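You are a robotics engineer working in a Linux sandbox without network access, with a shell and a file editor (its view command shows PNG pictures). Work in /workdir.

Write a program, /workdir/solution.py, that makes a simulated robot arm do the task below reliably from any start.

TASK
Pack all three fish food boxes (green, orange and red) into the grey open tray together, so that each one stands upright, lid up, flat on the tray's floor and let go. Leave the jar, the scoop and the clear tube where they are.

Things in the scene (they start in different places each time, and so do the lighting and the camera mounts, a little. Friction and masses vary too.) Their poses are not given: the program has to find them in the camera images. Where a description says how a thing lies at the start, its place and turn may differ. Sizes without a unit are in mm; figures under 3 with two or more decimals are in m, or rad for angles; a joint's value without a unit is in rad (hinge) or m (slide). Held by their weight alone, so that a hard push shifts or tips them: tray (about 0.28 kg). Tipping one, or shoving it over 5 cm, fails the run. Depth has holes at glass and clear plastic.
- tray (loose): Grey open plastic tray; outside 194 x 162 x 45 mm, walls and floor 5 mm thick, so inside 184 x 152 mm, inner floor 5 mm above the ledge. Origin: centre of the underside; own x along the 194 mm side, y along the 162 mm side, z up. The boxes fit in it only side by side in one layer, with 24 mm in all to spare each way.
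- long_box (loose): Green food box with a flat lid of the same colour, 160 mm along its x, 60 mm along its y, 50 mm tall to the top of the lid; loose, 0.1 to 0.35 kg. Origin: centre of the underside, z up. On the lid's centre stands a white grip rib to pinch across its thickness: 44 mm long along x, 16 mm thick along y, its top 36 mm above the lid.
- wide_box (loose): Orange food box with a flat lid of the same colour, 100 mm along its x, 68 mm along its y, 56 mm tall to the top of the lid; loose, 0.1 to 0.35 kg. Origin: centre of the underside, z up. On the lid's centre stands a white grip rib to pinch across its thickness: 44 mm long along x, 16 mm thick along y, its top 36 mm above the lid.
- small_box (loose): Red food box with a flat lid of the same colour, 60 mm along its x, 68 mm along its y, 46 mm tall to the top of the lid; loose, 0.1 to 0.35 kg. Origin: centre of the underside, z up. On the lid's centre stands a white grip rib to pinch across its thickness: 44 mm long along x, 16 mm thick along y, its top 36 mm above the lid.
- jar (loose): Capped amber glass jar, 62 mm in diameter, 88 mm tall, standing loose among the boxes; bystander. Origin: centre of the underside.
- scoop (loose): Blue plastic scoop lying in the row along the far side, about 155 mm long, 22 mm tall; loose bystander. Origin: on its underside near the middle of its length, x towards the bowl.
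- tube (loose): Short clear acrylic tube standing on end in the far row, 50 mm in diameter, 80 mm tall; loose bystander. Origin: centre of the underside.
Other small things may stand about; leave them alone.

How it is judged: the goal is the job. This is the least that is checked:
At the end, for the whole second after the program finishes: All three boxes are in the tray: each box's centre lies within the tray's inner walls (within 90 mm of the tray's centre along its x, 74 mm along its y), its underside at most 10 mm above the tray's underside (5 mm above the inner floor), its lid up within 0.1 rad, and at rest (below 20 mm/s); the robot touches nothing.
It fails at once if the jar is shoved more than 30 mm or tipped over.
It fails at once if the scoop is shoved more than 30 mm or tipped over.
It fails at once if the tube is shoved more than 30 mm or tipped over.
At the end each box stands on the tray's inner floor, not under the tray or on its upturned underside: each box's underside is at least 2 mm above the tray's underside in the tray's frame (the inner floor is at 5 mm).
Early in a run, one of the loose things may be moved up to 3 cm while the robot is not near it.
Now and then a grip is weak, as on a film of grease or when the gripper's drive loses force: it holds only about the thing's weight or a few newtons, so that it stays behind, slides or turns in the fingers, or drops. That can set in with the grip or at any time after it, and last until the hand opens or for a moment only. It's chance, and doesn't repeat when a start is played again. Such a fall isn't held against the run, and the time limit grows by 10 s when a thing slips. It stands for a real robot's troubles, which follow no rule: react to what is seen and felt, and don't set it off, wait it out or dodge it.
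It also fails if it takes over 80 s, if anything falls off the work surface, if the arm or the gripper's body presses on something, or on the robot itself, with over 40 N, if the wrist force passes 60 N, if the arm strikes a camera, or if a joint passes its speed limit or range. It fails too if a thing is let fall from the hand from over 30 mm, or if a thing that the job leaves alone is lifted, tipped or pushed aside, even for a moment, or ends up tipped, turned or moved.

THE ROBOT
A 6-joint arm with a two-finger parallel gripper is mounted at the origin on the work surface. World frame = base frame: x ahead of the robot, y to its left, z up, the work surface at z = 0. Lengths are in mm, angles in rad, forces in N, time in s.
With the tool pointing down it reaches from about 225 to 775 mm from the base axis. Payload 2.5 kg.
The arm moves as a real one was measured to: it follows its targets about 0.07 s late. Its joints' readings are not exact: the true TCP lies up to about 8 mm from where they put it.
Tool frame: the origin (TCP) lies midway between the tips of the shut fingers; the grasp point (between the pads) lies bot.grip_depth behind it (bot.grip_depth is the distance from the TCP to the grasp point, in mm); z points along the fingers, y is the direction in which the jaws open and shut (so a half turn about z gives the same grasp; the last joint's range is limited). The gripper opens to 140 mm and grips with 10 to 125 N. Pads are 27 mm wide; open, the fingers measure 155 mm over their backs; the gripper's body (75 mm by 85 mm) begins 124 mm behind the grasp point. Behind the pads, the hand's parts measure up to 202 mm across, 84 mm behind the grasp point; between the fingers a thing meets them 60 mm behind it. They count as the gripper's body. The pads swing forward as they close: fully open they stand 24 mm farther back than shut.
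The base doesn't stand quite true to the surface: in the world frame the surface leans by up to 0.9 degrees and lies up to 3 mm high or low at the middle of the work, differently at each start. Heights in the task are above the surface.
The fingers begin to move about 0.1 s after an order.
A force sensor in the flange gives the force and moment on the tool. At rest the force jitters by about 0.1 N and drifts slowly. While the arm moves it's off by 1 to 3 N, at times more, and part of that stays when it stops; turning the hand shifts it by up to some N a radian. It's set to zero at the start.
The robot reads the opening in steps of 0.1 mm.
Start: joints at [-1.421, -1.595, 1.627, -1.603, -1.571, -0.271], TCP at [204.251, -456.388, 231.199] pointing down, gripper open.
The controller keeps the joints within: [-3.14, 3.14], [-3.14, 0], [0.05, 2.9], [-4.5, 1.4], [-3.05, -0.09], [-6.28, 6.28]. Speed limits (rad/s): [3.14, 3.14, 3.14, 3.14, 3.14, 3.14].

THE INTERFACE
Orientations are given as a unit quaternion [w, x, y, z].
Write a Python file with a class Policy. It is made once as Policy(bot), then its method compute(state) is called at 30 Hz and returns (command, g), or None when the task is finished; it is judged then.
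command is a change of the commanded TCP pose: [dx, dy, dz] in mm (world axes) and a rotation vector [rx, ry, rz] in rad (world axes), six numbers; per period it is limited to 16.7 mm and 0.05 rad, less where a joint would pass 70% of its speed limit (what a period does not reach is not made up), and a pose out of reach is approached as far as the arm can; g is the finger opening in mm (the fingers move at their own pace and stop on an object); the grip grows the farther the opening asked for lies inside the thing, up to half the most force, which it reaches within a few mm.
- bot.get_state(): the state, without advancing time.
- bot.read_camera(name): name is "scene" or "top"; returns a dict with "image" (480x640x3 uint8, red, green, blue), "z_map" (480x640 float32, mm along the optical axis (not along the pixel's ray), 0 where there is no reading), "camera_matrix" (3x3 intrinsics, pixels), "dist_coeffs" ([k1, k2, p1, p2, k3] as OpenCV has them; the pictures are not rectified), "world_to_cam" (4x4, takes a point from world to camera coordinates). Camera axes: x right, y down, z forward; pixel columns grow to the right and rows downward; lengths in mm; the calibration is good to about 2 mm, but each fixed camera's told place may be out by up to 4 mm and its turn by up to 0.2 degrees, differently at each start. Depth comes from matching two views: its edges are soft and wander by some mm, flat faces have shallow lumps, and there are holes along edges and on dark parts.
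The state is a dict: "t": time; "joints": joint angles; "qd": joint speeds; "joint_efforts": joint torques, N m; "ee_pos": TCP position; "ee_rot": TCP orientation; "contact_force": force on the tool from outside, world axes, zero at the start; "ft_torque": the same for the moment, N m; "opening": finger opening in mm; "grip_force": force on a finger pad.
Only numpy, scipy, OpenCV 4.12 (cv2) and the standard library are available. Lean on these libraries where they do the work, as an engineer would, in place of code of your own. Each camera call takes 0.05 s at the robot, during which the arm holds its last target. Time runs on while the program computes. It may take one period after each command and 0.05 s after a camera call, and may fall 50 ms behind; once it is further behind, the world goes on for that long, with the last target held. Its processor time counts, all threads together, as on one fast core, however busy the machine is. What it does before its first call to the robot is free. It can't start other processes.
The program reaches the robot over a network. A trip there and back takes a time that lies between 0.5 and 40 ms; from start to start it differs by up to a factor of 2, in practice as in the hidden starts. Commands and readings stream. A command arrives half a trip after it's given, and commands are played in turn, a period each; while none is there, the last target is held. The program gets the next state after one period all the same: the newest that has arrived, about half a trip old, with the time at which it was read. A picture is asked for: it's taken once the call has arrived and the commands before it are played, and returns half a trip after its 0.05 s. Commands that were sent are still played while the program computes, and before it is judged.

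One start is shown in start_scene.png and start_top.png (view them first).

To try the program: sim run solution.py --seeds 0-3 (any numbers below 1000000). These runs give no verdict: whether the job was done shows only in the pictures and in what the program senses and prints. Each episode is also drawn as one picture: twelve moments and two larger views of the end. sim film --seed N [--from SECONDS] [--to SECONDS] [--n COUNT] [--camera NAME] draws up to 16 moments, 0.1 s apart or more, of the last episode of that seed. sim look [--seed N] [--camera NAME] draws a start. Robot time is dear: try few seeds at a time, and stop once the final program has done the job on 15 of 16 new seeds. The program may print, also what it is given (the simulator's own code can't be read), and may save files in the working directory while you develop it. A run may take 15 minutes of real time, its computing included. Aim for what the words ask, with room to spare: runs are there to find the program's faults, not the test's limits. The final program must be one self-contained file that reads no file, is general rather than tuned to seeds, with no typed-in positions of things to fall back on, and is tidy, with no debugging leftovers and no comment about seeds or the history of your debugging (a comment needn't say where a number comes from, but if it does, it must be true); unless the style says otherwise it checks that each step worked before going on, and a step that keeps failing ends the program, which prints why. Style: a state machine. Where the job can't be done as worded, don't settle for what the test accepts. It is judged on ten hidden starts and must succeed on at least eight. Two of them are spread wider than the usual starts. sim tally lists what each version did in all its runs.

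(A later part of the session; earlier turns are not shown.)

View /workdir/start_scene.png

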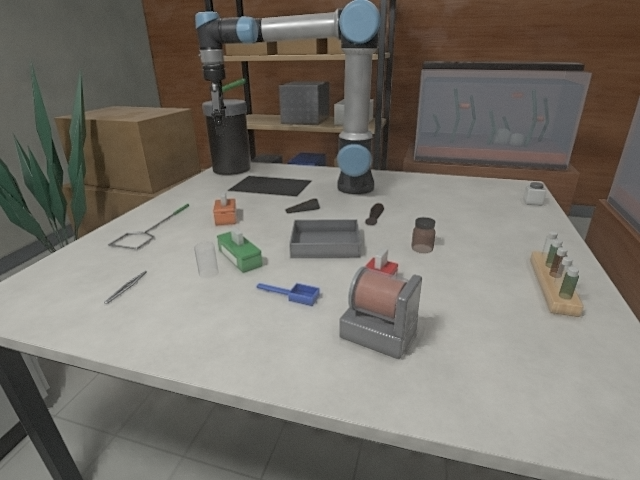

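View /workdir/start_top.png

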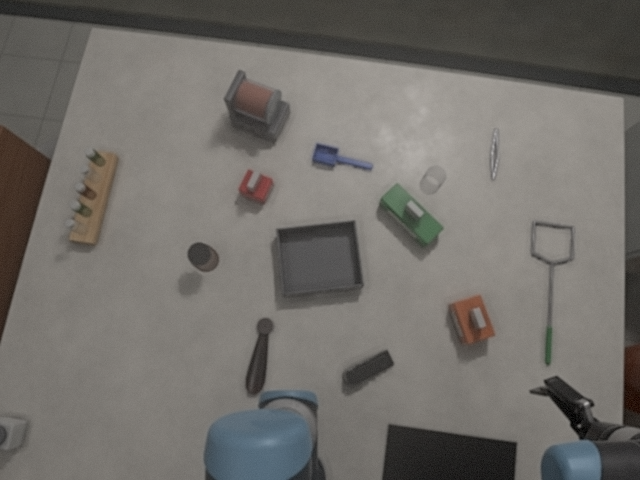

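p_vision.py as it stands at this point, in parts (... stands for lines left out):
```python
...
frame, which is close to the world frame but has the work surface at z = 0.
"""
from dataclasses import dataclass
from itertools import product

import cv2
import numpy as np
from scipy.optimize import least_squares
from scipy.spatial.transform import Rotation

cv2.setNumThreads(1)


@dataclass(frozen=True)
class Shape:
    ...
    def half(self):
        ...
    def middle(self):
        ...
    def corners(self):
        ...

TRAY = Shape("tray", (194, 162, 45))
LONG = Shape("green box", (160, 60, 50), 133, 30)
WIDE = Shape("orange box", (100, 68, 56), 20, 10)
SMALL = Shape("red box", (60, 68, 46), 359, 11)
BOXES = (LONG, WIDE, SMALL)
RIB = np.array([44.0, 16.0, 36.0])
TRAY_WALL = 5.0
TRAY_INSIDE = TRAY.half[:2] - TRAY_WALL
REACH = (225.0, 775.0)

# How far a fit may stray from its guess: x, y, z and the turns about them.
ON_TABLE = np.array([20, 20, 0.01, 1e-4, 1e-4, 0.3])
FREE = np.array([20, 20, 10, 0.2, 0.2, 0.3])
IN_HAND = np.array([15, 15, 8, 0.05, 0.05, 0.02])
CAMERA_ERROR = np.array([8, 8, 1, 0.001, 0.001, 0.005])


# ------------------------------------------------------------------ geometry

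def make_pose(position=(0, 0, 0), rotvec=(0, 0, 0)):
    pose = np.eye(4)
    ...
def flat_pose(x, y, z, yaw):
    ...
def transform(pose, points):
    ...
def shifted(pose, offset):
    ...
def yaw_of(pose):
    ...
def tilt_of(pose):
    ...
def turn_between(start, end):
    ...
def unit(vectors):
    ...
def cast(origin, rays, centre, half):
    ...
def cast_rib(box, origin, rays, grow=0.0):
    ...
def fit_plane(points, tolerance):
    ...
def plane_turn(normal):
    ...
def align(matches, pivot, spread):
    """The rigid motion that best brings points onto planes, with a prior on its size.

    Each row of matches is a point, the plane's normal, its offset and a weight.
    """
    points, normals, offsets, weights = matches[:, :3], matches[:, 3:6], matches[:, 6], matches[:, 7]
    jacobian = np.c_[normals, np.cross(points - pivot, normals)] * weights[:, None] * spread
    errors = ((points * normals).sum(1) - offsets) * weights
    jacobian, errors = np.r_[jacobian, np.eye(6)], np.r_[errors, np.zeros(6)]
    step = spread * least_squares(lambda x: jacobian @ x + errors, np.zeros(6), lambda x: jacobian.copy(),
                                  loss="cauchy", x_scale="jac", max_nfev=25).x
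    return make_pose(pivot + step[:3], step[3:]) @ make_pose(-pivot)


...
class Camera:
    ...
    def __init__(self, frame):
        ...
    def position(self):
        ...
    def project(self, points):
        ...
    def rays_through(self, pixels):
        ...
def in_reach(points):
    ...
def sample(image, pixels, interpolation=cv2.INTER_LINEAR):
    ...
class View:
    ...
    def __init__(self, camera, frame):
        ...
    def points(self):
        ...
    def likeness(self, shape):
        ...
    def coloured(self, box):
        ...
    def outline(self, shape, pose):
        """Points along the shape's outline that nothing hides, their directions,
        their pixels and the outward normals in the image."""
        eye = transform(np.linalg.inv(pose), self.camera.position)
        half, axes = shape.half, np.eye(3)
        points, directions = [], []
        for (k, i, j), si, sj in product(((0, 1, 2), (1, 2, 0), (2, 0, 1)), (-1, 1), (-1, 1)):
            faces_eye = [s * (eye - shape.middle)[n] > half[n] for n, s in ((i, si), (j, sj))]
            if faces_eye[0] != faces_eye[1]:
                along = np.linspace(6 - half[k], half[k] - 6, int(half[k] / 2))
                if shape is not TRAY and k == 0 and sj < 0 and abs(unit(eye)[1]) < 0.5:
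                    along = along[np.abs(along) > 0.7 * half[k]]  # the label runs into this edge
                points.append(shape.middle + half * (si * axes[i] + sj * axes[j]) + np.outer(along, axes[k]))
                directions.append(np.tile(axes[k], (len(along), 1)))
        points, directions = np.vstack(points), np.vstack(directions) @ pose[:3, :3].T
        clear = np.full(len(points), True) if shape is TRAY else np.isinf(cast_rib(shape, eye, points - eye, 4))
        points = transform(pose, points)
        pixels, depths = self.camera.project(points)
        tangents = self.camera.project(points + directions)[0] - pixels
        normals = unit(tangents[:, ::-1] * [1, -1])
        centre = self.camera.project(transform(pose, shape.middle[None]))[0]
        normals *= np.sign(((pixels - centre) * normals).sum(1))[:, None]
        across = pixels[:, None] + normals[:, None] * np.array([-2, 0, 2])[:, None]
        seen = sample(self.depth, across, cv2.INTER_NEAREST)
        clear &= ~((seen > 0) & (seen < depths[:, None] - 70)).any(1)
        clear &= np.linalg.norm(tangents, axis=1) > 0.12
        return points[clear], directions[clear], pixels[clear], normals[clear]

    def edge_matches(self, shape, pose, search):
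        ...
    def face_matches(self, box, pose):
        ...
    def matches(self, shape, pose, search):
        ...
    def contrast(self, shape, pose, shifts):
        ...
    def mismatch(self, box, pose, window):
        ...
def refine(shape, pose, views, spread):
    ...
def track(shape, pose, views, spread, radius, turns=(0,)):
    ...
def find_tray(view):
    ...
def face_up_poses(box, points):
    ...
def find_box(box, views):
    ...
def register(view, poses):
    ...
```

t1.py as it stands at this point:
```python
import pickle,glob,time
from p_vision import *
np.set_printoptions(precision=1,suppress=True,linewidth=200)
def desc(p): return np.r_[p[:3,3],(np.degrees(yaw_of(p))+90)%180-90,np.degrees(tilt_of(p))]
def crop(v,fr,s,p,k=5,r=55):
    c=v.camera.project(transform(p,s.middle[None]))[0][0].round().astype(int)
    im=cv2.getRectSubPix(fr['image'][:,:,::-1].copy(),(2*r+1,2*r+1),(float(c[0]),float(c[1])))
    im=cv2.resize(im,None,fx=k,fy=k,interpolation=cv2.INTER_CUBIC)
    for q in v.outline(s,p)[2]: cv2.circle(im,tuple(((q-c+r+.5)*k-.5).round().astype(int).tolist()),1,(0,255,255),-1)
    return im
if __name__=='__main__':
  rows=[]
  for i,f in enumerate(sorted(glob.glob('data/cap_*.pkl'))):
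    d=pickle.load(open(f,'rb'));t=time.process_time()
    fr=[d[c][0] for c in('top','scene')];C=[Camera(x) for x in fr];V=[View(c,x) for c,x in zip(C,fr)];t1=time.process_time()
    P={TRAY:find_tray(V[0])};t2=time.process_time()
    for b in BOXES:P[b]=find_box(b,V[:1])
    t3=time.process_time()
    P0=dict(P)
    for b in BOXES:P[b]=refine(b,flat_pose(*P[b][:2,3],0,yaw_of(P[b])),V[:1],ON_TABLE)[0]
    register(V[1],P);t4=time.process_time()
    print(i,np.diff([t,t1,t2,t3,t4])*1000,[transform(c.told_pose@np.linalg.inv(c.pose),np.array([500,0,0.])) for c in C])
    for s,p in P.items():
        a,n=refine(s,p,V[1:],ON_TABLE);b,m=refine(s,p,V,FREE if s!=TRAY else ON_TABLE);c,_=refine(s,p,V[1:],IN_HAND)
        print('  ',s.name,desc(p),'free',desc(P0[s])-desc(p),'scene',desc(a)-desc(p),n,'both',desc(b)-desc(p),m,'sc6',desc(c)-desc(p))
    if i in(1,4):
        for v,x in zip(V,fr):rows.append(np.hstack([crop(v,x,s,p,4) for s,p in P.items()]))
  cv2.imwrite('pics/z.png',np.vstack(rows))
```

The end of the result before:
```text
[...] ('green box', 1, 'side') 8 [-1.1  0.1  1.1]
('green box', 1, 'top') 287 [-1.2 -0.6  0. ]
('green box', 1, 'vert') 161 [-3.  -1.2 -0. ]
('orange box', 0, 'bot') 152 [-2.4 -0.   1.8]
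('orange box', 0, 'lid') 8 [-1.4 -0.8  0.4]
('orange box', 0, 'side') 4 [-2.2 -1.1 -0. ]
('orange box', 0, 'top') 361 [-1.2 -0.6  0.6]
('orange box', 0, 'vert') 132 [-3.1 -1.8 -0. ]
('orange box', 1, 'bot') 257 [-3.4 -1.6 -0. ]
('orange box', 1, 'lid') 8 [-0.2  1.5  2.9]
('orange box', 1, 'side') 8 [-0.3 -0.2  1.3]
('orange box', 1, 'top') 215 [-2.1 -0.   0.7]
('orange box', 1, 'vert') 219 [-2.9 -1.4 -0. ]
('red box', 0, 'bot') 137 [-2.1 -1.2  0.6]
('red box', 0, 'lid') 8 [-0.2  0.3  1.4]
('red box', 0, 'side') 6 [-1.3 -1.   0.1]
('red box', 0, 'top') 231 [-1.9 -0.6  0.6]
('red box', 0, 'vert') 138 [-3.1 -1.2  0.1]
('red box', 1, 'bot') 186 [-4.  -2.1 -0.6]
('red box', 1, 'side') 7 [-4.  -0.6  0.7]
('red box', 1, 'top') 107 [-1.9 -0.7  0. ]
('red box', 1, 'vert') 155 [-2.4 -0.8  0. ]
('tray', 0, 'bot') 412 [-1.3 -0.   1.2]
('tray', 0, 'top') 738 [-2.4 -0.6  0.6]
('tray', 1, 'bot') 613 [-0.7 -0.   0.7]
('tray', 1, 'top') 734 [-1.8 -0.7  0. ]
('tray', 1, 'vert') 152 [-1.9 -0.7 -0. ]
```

```bash
cd /workdir; python3 - <<'E'
s=open('p_vision.py').read()
s=s.replace('''                points.append(shape.middle + half * (si * axes[i] + sj * axes[j]) + np.outer(along, axes[k]))
''','''                edge = half * (si * axes[i] + sj * axes[j])
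                inset = BODY_INSET if shape is not TRAY and edge[2] <= 0 else EDGE_ROUNDING
                edge -= np.sign(edge) * [inset, inset, EDGE_ROUNDING]
                points.append(shape.middle + edge + np.outer(along, axes[k]))
''')
s=s.replace("TRAY_WALL = 5.0\n","BODY_INSET = 1.5     # a box's body looks this much narrower than its lid, on each side\nEDGE_ROUNDING = 0.4\nTRAY_WALL = 5.0\n")
open('p_vision.py','w').write(s)
E
sed -i 's/if i in(1,4)/if i in(0,5)/' t1.py; OMP_NUM_THREADS=1 python3 t1.py | cut -c1-170
```

View /workdir/pics/z.png

```text
0 [146.5  47.5 202.5  54.4] [array([500. ,  -0. ,   3.1]), array([503. ,   3.6,  -5.7])]
   tray [570.4  -0.6   0.  -87.1   0. ] free [0. 0. 0. 0. 0.] scene [ 1.   2.5  0.  -1.1  0. ] 167 both [ 0.   1.4 -0.  -0.4  0. ] 294 sc6 [-37.2 -14.1 -20.9  -2.    2.1]
   green box [ 344.3 -286.9    0.    14.3    0. ] free [0.  1.1 0.3 0.  1.7] scene [-7.2 -3.1 -0.  -0.7  0. ] 64 both [-4.4 -0.1  0.8 -0.5  2.2] 113 sc6 [-8.  -2.9  0.2 -
   orange box [535.  382.7  -0.   -7.9   0. ] free [ 0.6  0.1  0.5 -0.3  1.1] scene [-0.6  0.5  0.  -1.3  0. ] 74 both [ 0.9  0.4  1.3 -1.2  1.6] 160 sc6 [ 1.9  0.4  2.  
   red box [ 577.4 -240.6   -0.   -75.4    0. ] free [ 2.4  0.4  1.4 -0.1  4.5] scene [-2.9 -4.3 -0.  -1.2 -0. ] 64 both [3.7 0.3 0.8 0.2 5.5] 111 sc6 [-5.8 -6.2 -1.7 -1.
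1 [140.9  44.7 190.5  54.9] [array([500. ,   0. ,   2.7]), array([491.8,  -1.4,   5.2])]
   tray [670.8 -92.   -0.   73.3   0. ] free [0. 0. 0. 0. 0.] scene [ 0.8  0.3 -0.  -0.2  0. ] 194 both [ 0.3  0.1 -0.  -0.1  0. ] 300 sc6 [-2.  -0.7 -2.  -0.5  0.5]
   green box [ 495.6 -362.1   -0.    61.     0. ] free [-0.4  0.  -0.8 -0.1  1.4] scene [-0.2 -0.1  0.  -0.1  0. ] 66 both [ 0.3 -0.1 -0.1  0.   0.7] 161 sc6 [ 1.5 -0.6  
   orange box [ 643.5 -310.8   -0.    74.5    0. ] free [-0.8  0.2 -1.5  0.1  2.2] scene [-2.5 -2.7  0.   0.9  0. ] 90 both [ 0.6 -0.3  1.6  0.6  1.6] 168 sc6 [-0.8 -1.4 
   red box [526.  402.   -0.   61.6   0. ] free [-0.   1.  -1.9  0.1  1.2] scene [-2.2  1.2  0.  -1.2  0. ] 63 both [-0.8  0.2  0.7  0.1  1.5] 139 sc6 [-2.7  1.1 -0.1 -0.
2 [141.   43.9 161.1  59.8] [array([500. ,  -0. ,  -1.7]), array([493.1,   2.3,  -7.2])]
   tray [ 481.9 -102.6    0.    75.9    0. ] free [0. 0. 0. 0. 0.] scene [ 0.2  0.6 -0.   0.5  0. ] 198 both [ 0.   0.3 -0.   0.2  0. ] 330 sc6 [-4.7 -1.4 -2.4  0.5  0.4]
   green box [664.4 269.7   0.   70.7   0. ] free [ 0.5 -0.2  0.4  0.   1.1] scene [ 0.2 -0.4  0.  -0.3  0. ] 107 both [ 0.8 -0.4  0.3 -0.1  1.3] 205 sc6 [ 1.8 -0.4  0.9 
   orange box [ 394.6 -386.7   -0.   -54.4    0. ] free [-2.3 -0.2 -0.7 -1.1  4.1] scene [-0.  -1.5  0.   1.2 -0. ] 63 both [-0.2 -0.4  0.7  0.3  0.8] 133 sc6 [ 1.2 -0.9 
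   red box [ 662.1 -226.8   -0.    -7.1    0. ] free [-0.9 -1.4  3.8 -0.3  5.1] scene [-0.6  1.  -0.  -0.6  0. ] 66 both [ 0.5  0.9 -0.4  0.1  3.1] 125 sc6 [ 1.3  1.9 -0.
3 [111.1  44.5 122.   55.1] [array([500. ,   0. ,  -4.4]), array([500.4,  -5.4,  -7. ])]
   tray [566.5  55.9  -0.  -74.5   0. ] free [0. 0. 0. 0. 0.] scene [ 0.2  0.2 -0.   0.3  0. ] 158 both [ 0.   0.2 -0.   0.1  0. ] 273 sc6 [-2.9 -0.6 -1.8  0.3  0.3]
   green box [474.2 244.8   0.   21.3   0. ] free [-1.7  2.9  1.3  0.   4.4] scene [-0.6 -1.   0.   0.3  0. ] 68 both [ 0.3 -1.3  1.   0.1  1.2] 157 sc6 [ 0.8 -1.4  1.6  
   orange box [ 367.  -206.8   -0.    74.     0. ] free [ 0.9 -0.4 -0.5  0.4  5.1] scene [ 0.7  0.9  0.   0.6 -0. ] 88 both [1.  0.6 0.2 0.6 1. ] 136 sc6 [3.5 1.9 1.4 0.6
   red box [689.3 210.7  -0.  -82.7   0. ] free [ 0.8  2.6 -6.8 -1.8  3.8] scene [ -6.8  -3.8   0.  168.5  -0. ] 9 both [ 0.7  2.5 -5.5 -1.7  3.9] 65 sc6 [ 0.2 -1.4 10.3 
4 [118.5  48.8 126.3  63.1] [array([500.,  -0.,  -3.]), array([500.2,   0. ,   3.4])]
   tray [562.3  60.   -0.   75.4   0. ] free [0. 0. 0. 0. 0.] scene [ 2.4 -1.7 -0.   0.4  0. ] 193 both [ 1.1 -1.5 -0.  -0.   0. ] 291 sc6 [-2.7 -3.4 -3.1  0.6  0.6]
   green box [620.9 268.2  -0.  -48.1   0. ] free [-0.9 -0.2 -0.1  0.1  1.7] scene [-2.   1.2  0.   1.2  0. ] 89 both [-0.5  0.3  0.4  0.3  0.6] 192 sc6 [-0.9  1.   0.4  
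   orange box [408.  263.4   0.  -58.4   0. ] free [-2.2 -0.7  0.3  0.3  2.8] scene [-0.5  0.1 -0.   0.4  0. ] 78 both [-0.8 -0.3 -0.1  0.2  0.9] 135 sc6 [ 0.5 -0.  -0.1 
   red box [ 390.7 -178.7   -0.   -56.6    0. ] free [2.9 0.4 0.9 1.7 8.4] scene [-4.4  1.3  0.   2.5  0. ] 59 both [-0.1  2.5  1.5  2.3  2.9] 88 sc6 [-4.   3.4  2.6  1.7
5 [111.7  46.4 148.8  59.3] [array([500. ,   0. ,   3.3]), array([507.3,   0.4,   2.5])]
   tray [476.  133.2  -0.   82.    0. ] free [0. 0. 0. 0. 0.] scene [-2.   4.3 -0.   0.6  0. ] 167 both [-0.3  3.2 -0.  -0.4  0. ] 210 sc6 [ 0.6  2.9 -1.6 -1.4  2.5]
   green box [ 549.3 -340.4   -0.   -11.5    0. ] free [-0.   0.9 -0.5 -0.1  2. ] scene [ 1.5 -2.3 -0.   0.3  0. ] 102 both [ 1.  -0.7 -0.8  0.1  1.3] 196 sc6 [ 1.3 -1.9 
   orange box [606.5 323.9  -0.   41.6   0. ] free [-0.1  1.  -3.3  0.3  1.4] scene [-0.6 -0.2 -0.   0.4  0. ] 91 both [ 0.6  0.3 -0.3  0.   1.6] 193 sc6 [-0.1  0.1 -0.9 
   red box [421.7 395.9  -0.   85.7   0. ] free [ 1.   0.1 -0.8 -0.4  2. ] scene [ 0.4  0.  -0.   0.1  0. ] 69 both [ 1.1  0.3 -1.2 -0.6  2.1] 129 sc6 [ 1.7  1.  -2.4 -1.
6 [116.2  47.5 217.5  57. ] [array([500. ,  -0. ,   3.4]), array([503.2,  -1. ,  -0.8])]
   tray [510.7 -29.5  -0.   86.1   0. ] free [0. 0. 0. 0. 0.] scene [ 0.5 -0.1 -0.   0.1  0. ] 198 both [ 0.3 -0.  -0.  -0.   0. ] 327 sc6 [-0.5 -0.4 -0.5 -0.2  0.3]
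   green box [521.7 216.3  -0.   -1.    0. ] free [-1.8 -0.1 -0.9 -0.1  0.9] scene [-8.   1.1  0.   0.   0. ] 89 both [-4.4  2.3  0.9  0.   2.8] 138 sc6 [-5.9  2.3  2.9 -
   orange box [ 614.9 -226.3   -0.   -69.     0. ] free [-2.   1.2 -1.5 -0.5  4.5] scene [-0.8 -1.  -0.  -0.5 -0. ] 86 both [-0.2 -0.4  0.2 -0.3  0.4] 164 sc6 [-0.1 -0.6 
   red box [ 429.9 -395.1   -0.   -76.3    0. ] free [-0.7  0.2  0.2 -1.1  1.6] scene [-2.8 -1.5 -0.   0.6  0. ] 58 both [-0.9  0.3  0.5 -0.4  1.6] 120 sc6 [-6.  -3.5 -1.
7 [119.   45.1 213.   52.8] [array([500. ,  -0. ,   1.5]), array([502.6,   4.5,   1.7])]
   tray [628.7 -58.4  -0.   80.7   0. ] free [0. 0. 0. 0. 0.] scene [ 0.1  0.7 -0.  -0.2  0. ] 198 both [ 0.1  0.4 -0.  -0.1  0. ] 335 sc6 [-3.8 -0.8 -2.4 -0.4  0.3]
   green box [453.4 399.3  -0.  -16.6   0. ] free [-0.1 -0.8 -2.1  0.   2.5] scene [-0.6  0.4  0.  -0.5  0. ] 67 both [ 0.1 -0.4  0.  -0.2  1.1] 147 sc6 [ 0.5 -1.4  2.   
   orange box [ 452.4 -214.1    0.   -76.1    0. ] free [ 1.8  1.8  1.1 -0.6  3.4] scene [-1.1 -1.5 -0.  -1.7  0. ] 80 both [ 0.4 -0.1  0.4 -0.9  1. ] 140 sc6 [-1.6 -1.5 
   red box [ 590.5 -370.1   -0.   -63.9    0. ] free [ 2.1 -0.4 -1.5  0.1  3.7] scene [-3.3 -2.1 -0.  -2.8 -0. ] 64 both [ 1.2 -0.1  0.8 -1.1  3.2] 126 sc6 [-3.8 -2.9 -0.
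```

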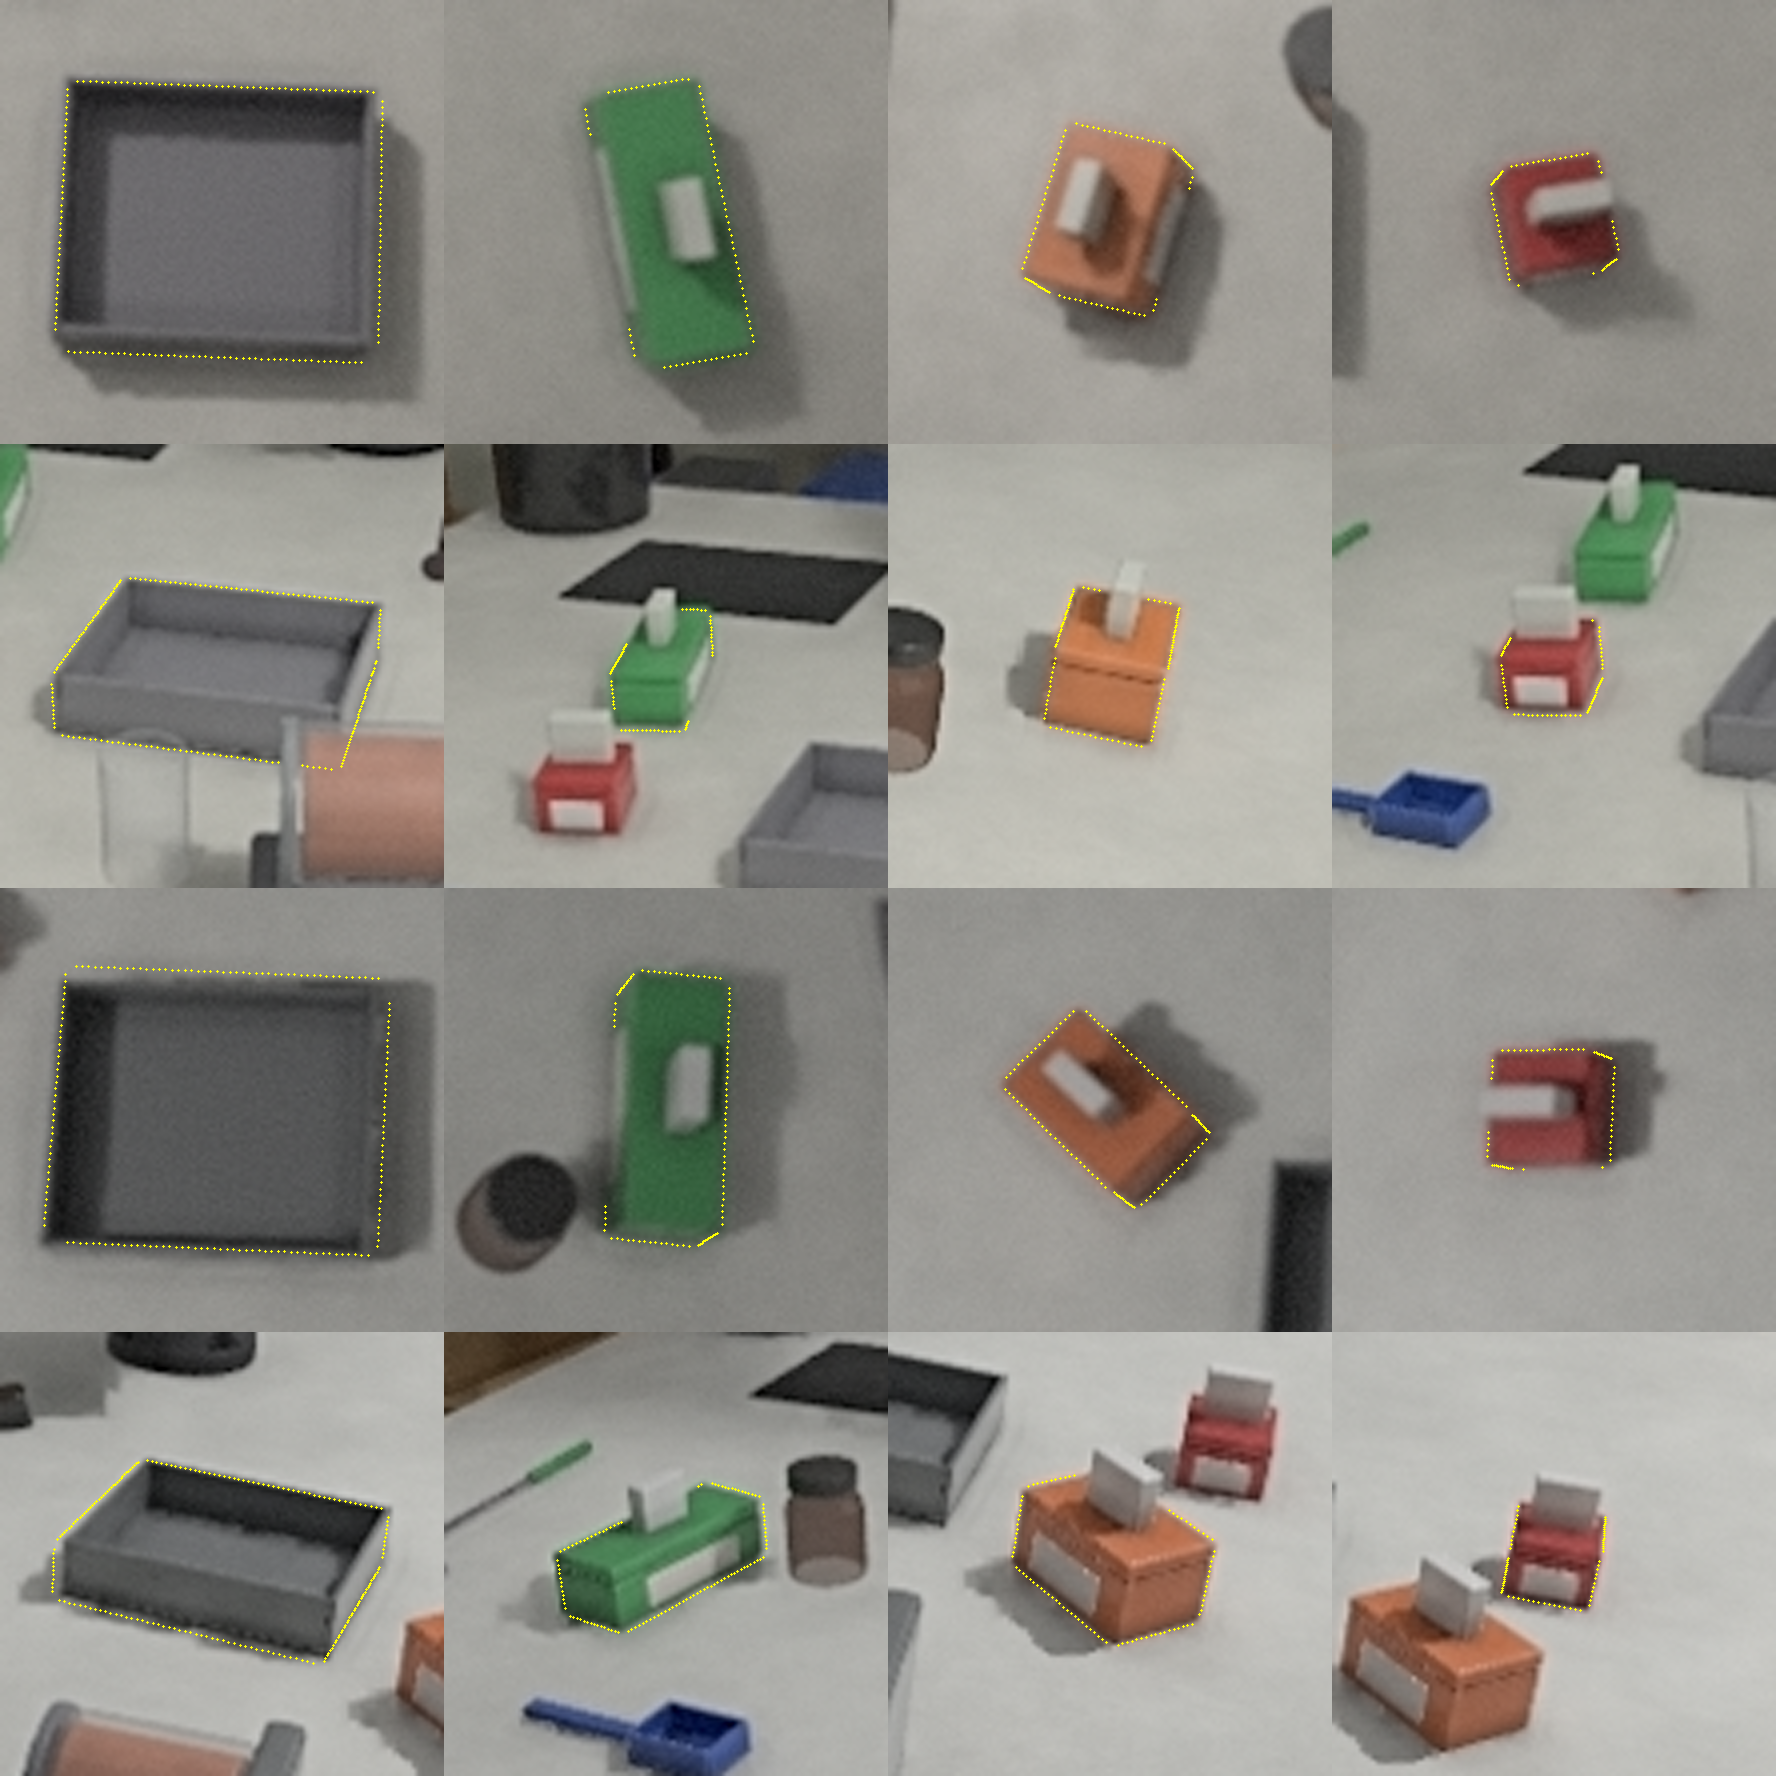

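```bash
cd /workdir; cat > t4.py <<'E'
from t1 import *
def rim(v,pose):
    P=v.points();out=[]
    loc=transform(np.linalg.inv(pose),P[(v.depth>0)&(P[...,2]>27)&(P[...,2]<55)&(v.saturation<.25)])
    mid=TRAY_INSIDE+2.5
    for k in(0,1):
        for s in(-1,1):
            q=loc[(abs(loc[:,k]-s*mid[k])<12)&(abs(loc[:,1-k])<mid[1-k]-12)]
            # slide along the ray to rim height
            eye=transform(np.linalg.inv(pose),v.camera.position)
            q2=eye+(q-eye)*((45-eye[2])/(q[:,2]-eye[2]))[:,None]
            out.append((round(np.mean(q[:,k])-s*mid[k],1),round(np.mean(q2[:,k])-s*mid[k],1)))
    return np.array(out).T
for i,f in enumerate(sorted(glob.glob('data/cap_*.pkl'))):
    d=pickle.load(open(f,'rb'))
    fr=[d[c][0] for c in('top','scene')];C=[Camera(x) for x in fr];V=[View(c,x) for c,x in zip(C,fr)]
    T=find_tray(V[0]);P={}
    for b in BOXES:
        p=find_box(b,V[:1]);P[b]=refine(b,flat_pose(*p[:2,3],0,yaw_of(p)),V[:1],ON_TABLE)[0]
    register(V[1],P)
    S=refine(TRAY,T,V[1:],ON_TABLE)[0]
    r=rim(V[0],S);r2=rim(View(C[0],d['top'][2]),S)
    print(i,'top-edge',desc(np.linalg.inv(S)@T),'depth',r[0],r[0].reshape(2,2).mean(1),r2[0].reshape(2,2).mean(1),'boxes',[(desc(refine(b,p,V[1:],ON_TABLE)[0])-desc(p))[:2] for b,p in P.items()])
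E
python3 t4.py
```

```text
0 top-edge [-4.6  5.9  0.   0.6  0. ] depth [ 0.1 -1.3  2.8  1.6] [-0.6  2.2] [0.1 2. ] boxes [array([-3.2, -1.7]), array([-0.4,  1.1]), array([ 0.4, -2.1])]
1 top-edge [-3.8  4.2  0.   0.2  0. ] depth [-0.5 -0.7  1.1  2.3] [-0.6  1.7] [-1.4  1.4] boxes [array([-0.3, -0.1]), array([-0.5, -0.9]), array([-1.1,  1. ])]
2 top-edge [-2.   1.4  0.  -0.2  0. ] depth [ 0.8  1.6 -2.4 -2.8] [ 1.2 -2.6] [ 0.3 -2.9] boxes [array([ 0.5, -0.2]), array([ 0.6, -0.6]), array([-1.4,  0.6])]
3 top-edge [-0.9  2.7  0.  -0.3  0. ] depth [ 2.1  0.7 -1.3 -2.3] [ 1.4 -1.8] [ 1.2 -1.2] boxes [array([-0.4, -0.9]), array([1.1, 1.1]), array([-3.4, -2.5])]
4 top-edge [ 0.2  7.   0.  -0.6  0. ] depth [-2.3  0.2  0.5  0.6] [-1.   0.6] [-0.8 -0.2] boxes [array([0.1, 0.3]), array([ 0.3, -0.6]), array([-0.2,  1.9])]
5 top-edge [-3.5 -7.5  0.  -0.5  0. ] depth [ 1.5  0.9 -0.1  0.1] [1.2 0. ] [1.6 0. ] boxes [array([ 0.3, -2. ]), array([-0.3,  0.1]), array([-0.5,  0.6])]
6 top-edge [-0.8  7.2  0.   0.5  0. ] depth [-0.7  0.4  3.3  2.8] [-0.1  3. ] [0.2 3.5] boxes [array([-1.,  1.]), array([ 1. , -2.4]), array([-2., -1.])]
7 top-edge [-3.6  1.6  0.  -0.2  0. ] depth [ 1.  -0.1 -2.5 -2.3] [ 0.5 -2.4] [ 0.1 -1.6] boxes [array([-2.4,  1.2]), array([ 0.2, -0.8]), array([-0.9, -0.3])]
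```

```bash
cd /workdir; cat > t5.py <<'E'
from t1 import *
import p_vision as pv
for i,f in enumerate(sorted(glob.glob('data/cap_*.pkl'))):
    d=pickle.load(open(f,'rb'))
    fr=[d[c][0] for c in('top','scene')];C=[Camera(x) for x in fr];V=[View(c,x) for c,x in zip(C,fr)]
    P={TRAY:find_tray(V[0])}
    for b in BOXES:
        p=find_box(b,V[:1]);P[b]=refine(b,flat_pose(*p[:2,3],0,yaw_of(p)),V[:1],ON_TABLE)[0]
    c0=C[1].pose.copy()
    register(V[1],P)
    for it in range(12):
        for s,p in P.items():
            m=np.vstack([v.edge_matches(s,p,2) for v in V]);P[s]=align(m,p[:3,3],ON_TABLE)@p
        m=np.vstack([V[1].edge_matches(s,p,2) for s,p in P.items()])
        C[1].pose=np.linalg.inv(align(m,np.array([500,0,0.]),np.array([8,8,8,1e-5,1e-5,.005])))@C[1].pose
    dz=C[1].pose[2,3]-c0[2,3]
    o=[]
    for b in BOXES:
        m=V[1].face_matches(b,P[b]);r=unit(m[:,:3]-C[1].position)
        e=(m[:,6]-(m[:,:3]*m[:,3:6]).sum(1))/(r*m[:,3:6]).sum(1);up=m[:,5]>.9
        o.append(np.array([e[up].mean() if up.any() else np.nan,e[~up].mean() if (~up).any() else np.nan]))
    print(i,'dz %.1f'%dz,'range err lid/side',o,[(desc(refine(b,p,V[1:],ON_TABLE)[0])-desc(refine(b,p,V[:1],ON_TABLE)[0]))[:2] for b,p in P.items()])
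E
python3 t5.py
```

```text
0 dz 2.4 range err lid/side [array([ 7.4, 11. ]), array([-4.9,  0.1]), array([nan, 9.8])] [array([0.8, 2.3]), array([-8.8, -3.1]), array([-1.5, -0.2]), array([-4.5, -4.6])]
1 dz 10.9 range err lid/side [array([-5. ,  2.7]), array([-5.8,  2.1]), array([nan, 2.9])] [array([0.8, 0.4]), array([-0.6, -0.2]), array([-2.9, -2.6]), array([-2.3,  0.8])]
2 dz -5.7 range err lid/side [array([-2.4, -1.9]), array([ 5.1, -3.5]), array([ nan, -1.1])] [array([0.1, 0.7]), array([ 0.8, -0.3]), array([ 0.1, -1.1]), array([-0.4,  0.9])]
3 dz 8.8 range err lid/side [array([-13.3,  -4.4]), array([-11.4,  -7.2]), array([nan, nan])] [array([0.9, 0.4]), array([1.8, 0.1]), array([2.5, 0.7]), array([-0.9, -1.4])]
4 dz 6.2 range err lid/side [array([-6.5, -1. ]), array([-3.9, -3.6]), array([nan, 0.6])] [array([ 1.6, -2.8]), array([-0.4,  0.3]), array([1.1, 1. ]), array([-4. , -1.7])]
5 dz 4.5 range err lid/side [array([1.3, 4.9]), array([-1.8,  2. ]), array([nan, 0.6])] [array([-2.6,  4.2]), array([-2.3, -2.7]), array([-1.2, -1. ]), array([ 0. , -0.2])]
6 dz -2.0 range err lid/side [array([-5.5,  3.8]), array([-0.8,  3.3]), array([nan,  5.])] [array([ 1. , -0.3]), array([-8. ,  0.7]), array([-1.4, -1.4]), array([-3.4, -1.5])]
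7 dz 6.3 range err lid/side [array([-5. , -1.9]), array([-8. ,  1.8]), array([nan, 5.2])] [array([-0.1,  0.4]), array([-1. ,  0.2]), array([-1.2, -1.8]), array([-3.3, -2.2])]
```

```bash
cd /workdir; python3 - <<'E'
s=open('p_vision.py').read()
a=s.index("    jacobian, errors = np.r_[jacobian");b=s.index("    return make_pose(pivot + step")
s=s[:a]+'''    step = np.zeros(6)
    for scale in (4, 3, 2, 1.5, 1, 1, 1):
        trust = MATCH_INDEPENDENCE / (1 + ((jacobian @ step + errors) / scale) ** 2)
        step = np.linalg.solve((jacobian.T * trust) @ jacobian + np.eye(6), -(jacobian.T * trust) @ errors)
    step *= spread
'''+s[b:]
s=s.replace("from scipy.optimize import least_squares\n","")
s=s.replace("CAMERA_ERROR = np.array([8, 8, 1, 0.001, 0.001, 0.005])","CAMERA_ERROR = np.array([8, 8, 0.1, 1e-4, 1e-4, 0.005])\nMATCH_INDEPENDENCE = 0.15    # neighbouring matches share most of their error")
open('p_vision.py','w').write(s)
E
python3 t4.py; python3 t5.py
```

```text
0 top-edge [-4.5  5.2  0.   0.7  0. ] depth [ 0.2 -1.1  2.   0.8] [-0.5  1.4] [0.3 1.1] boxes [array([-4.8, -2.3]), array([0. , 1.3]), array([-0.8, -2.5])]
1 top-edge [-3.8  4.2  0.   0.3  0. ] depth [-0.4 -0.6  1.1  2.3] [-0.5  1.7] [-1.4  1.4] boxes [array([0.6, 0.5]), array([-0.2, -0.6]), array([-0.9,  0.4])]
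2 top-edge [-3.4  3.2  0.  -0.2  0. ] depth [-0.5  0.3 -0.5 -1. ] [-0.1 -0.8] [-1.1 -1.1] boxes [array([ 0.3, -0.4]), array([1.9, 0.3]), array([-1.6,  0.8])]
3 top-edge [-1.1  6.5  0.   0.   0. ] depth [1.9 0.5 2.5 1.5] [1.2 2. ] [0.9 2.6] boxes [array([-0.5, -0.6]), array([1. , 0.6]), array([ 0.1, -0.5])]
4 top-edge [-0.6  6.8  0.  -0.5  0. ] depth [-3.  -0.4  0.3  0.4] [-1.7  0.3] [-1.4 -0.4] boxes [array([-0.2,  0.1]), array([0.5, 0. ]), array([0.3, 0.4])]
5 top-edge [-4.8 -3.   0.  -0.9  0. ] depth [ 0.4 -0.3  4.1  4.3] [0.1 4.2] [0.5 4.3] boxes [array([ 0.1, -1.3]), array([-0.5, -0.1]), array([-0.3,  0.5])]
6 top-edge [-1.1  7.   0.   0.4  0. ] depth [-1.   0.2  3.1  2.6] [-0.4  2.9] [-0.2  3.2] boxes [array([-1.2,  1.1]), array([ 0.4, -1.9]), array([-2.1, -1. ])]
7 top-edge [-3.2  3.3  0.  -0.2  0. ] depth [ 1.4  0.2 -0.9 -0.6] [ 0.8 -0.8] [0.5 0.1] boxes [array([-1.1,  0.5]), array([ 0.5, -0.5]), array([-1.4, -0.3])]
0 dz -0.0 range err lid/side [array([ 8.1, 12. ]), array([-0.5,  3.8]), array([ nan, 10.4])] [array([1., 3.]), array([-9.5, -3.6]), array([-3. , -0.4]), array([-5.4, -4.3])]
1 dz 1.8 range err lid/side [array([-4.7,  4.2]), array([-2.3,  3.9]), array([nan, 5.5])] [array([1.6, 0.9]), array([-2. , -0.9]), array([-3. , -2.3]), array([-3.5,  0.3])]
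2 dz 3.6 range err lid/side [array([-4.4, -4.1]), array([ 4.8, -4.2]), array([ nan, -2.9])] [array([0.7, 0.8]), array([1.1, 0. ]), array([ 1.1, -0.6]), array([-1.1, -0.5])]
3 dz 5.3 range err lid/side [array([-13.6,  -3.4]), array([-9.4, -4.8]), array([nan, nan])] [array([1. , 0.5]), array([ 0.7, -0. ]), array([ 0.4, -1.4]), array([-1.1, -2.1])]
4 dz 4.4 range err lid/side [array([-8.8, -3.7]), array([-9.1, -7. ]), array([nan, 1.2])] [array([ 2.6, -2.5]), array([0.1, 0.1]), array([1.4, 1.8]), array([-2.4, -0. ])]
5 dz 1.2 range err lid/side [array([4.3, 5.5]), array([-3.7,  0.7]), array([ nan, -0.9])] [array([-4.5,  3.9]), array([-2. , -2.7]), array([-0.4, -1.5]), array([ 0.3, -0.1])]
6 dz 0.6 range err lid/side [array([-0.8,  5.7]), array([-1.6,  4.6]), array([nan, 5.4])] [array([ 1.7, -0.1]), array([-8.5,  0.8]), array([-2.5, -1.8]), array([-3.9, -2.4])]
7 dz 2.0 range err lid/side [array([-4.3, -2.2]), array([-7.4,  2.7]), array([nan, 6.4])] [array([0.3, 0.4]), array([-1.3,  0.2]), array([-2.1, -1.9]), array([-4.3, -2.4])]
```

```bash
cd /workdir; cat > t6.py <<'E'
from t1 import *
rows=[]
for i,f in enumerate(sorted(glob.glob('data/cap_*.pkl'))):
    d=pickle.load(open(f,'rb'))
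    fr=[d[c][0] for c in('top','scene')];C=[Camera(x) for x in fr];V=[View(c,x) for c,x in zip(C,fr)]
    T=find_tray(V[0]);P={}
    for b in BOXES:
        p=find_box(b,V[:1]);P[b]=refine(b,flat_pose(*p[:2,3],0,yaw_of(p)),V[:1],ON_TABLE)[0]
    register(V[1],P)
    S=refine(TRAY,T,V[1:],ON_TABLE)[0]
    eye=transform(np.linalg.inv(S),C[0].position);r=[]
    for k in(0,1):
        for s in(-1,1):
            u=np.arange(-30,30,.15);h=TRAY.half
            pts=np.zeros((len(u),30,3));pts[...,2]=45;pts[...,k]=s*(h[k]+u[:,None]);pts[...,1-k]=np.linspace(-50,50,30)
            px=C[0].project(transform(S,pts.reshape(-1,3)))[0].reshape(len(u),30,2)
            pr=sample(V[0].value,px,cv2.INTER_CUBIC).mean(1)
            im=np.full((200,400,3),255,np.uint8)
            for (off,z),col in zip(((0,45),(-5,45),(0,0),(-5,5)),((0,0,255),(0,0,255),(255,0,0),(0,160,0))):
                a=eye[k]+(s*(h[k]+off)-eye[k])*(45-eye[2])/(z-eye[2]);x=int((s*a-h[k]+30)/.15);cv2.line(im,(x,0),(x,200),col)
            cv2.polylines(im,[np.c_[np.arange(len(u)),200-pr*170].astype(np.int32)],False,(0,0,0),2);im[-1]=0;im[:,-1]=0;r.append(im)
    rows.append(np.hstack(r))
cv2.imwrite('pics/z.png',np.vstack(rows))
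E
python3 t6.py
```

View /workdir/pics/z.png

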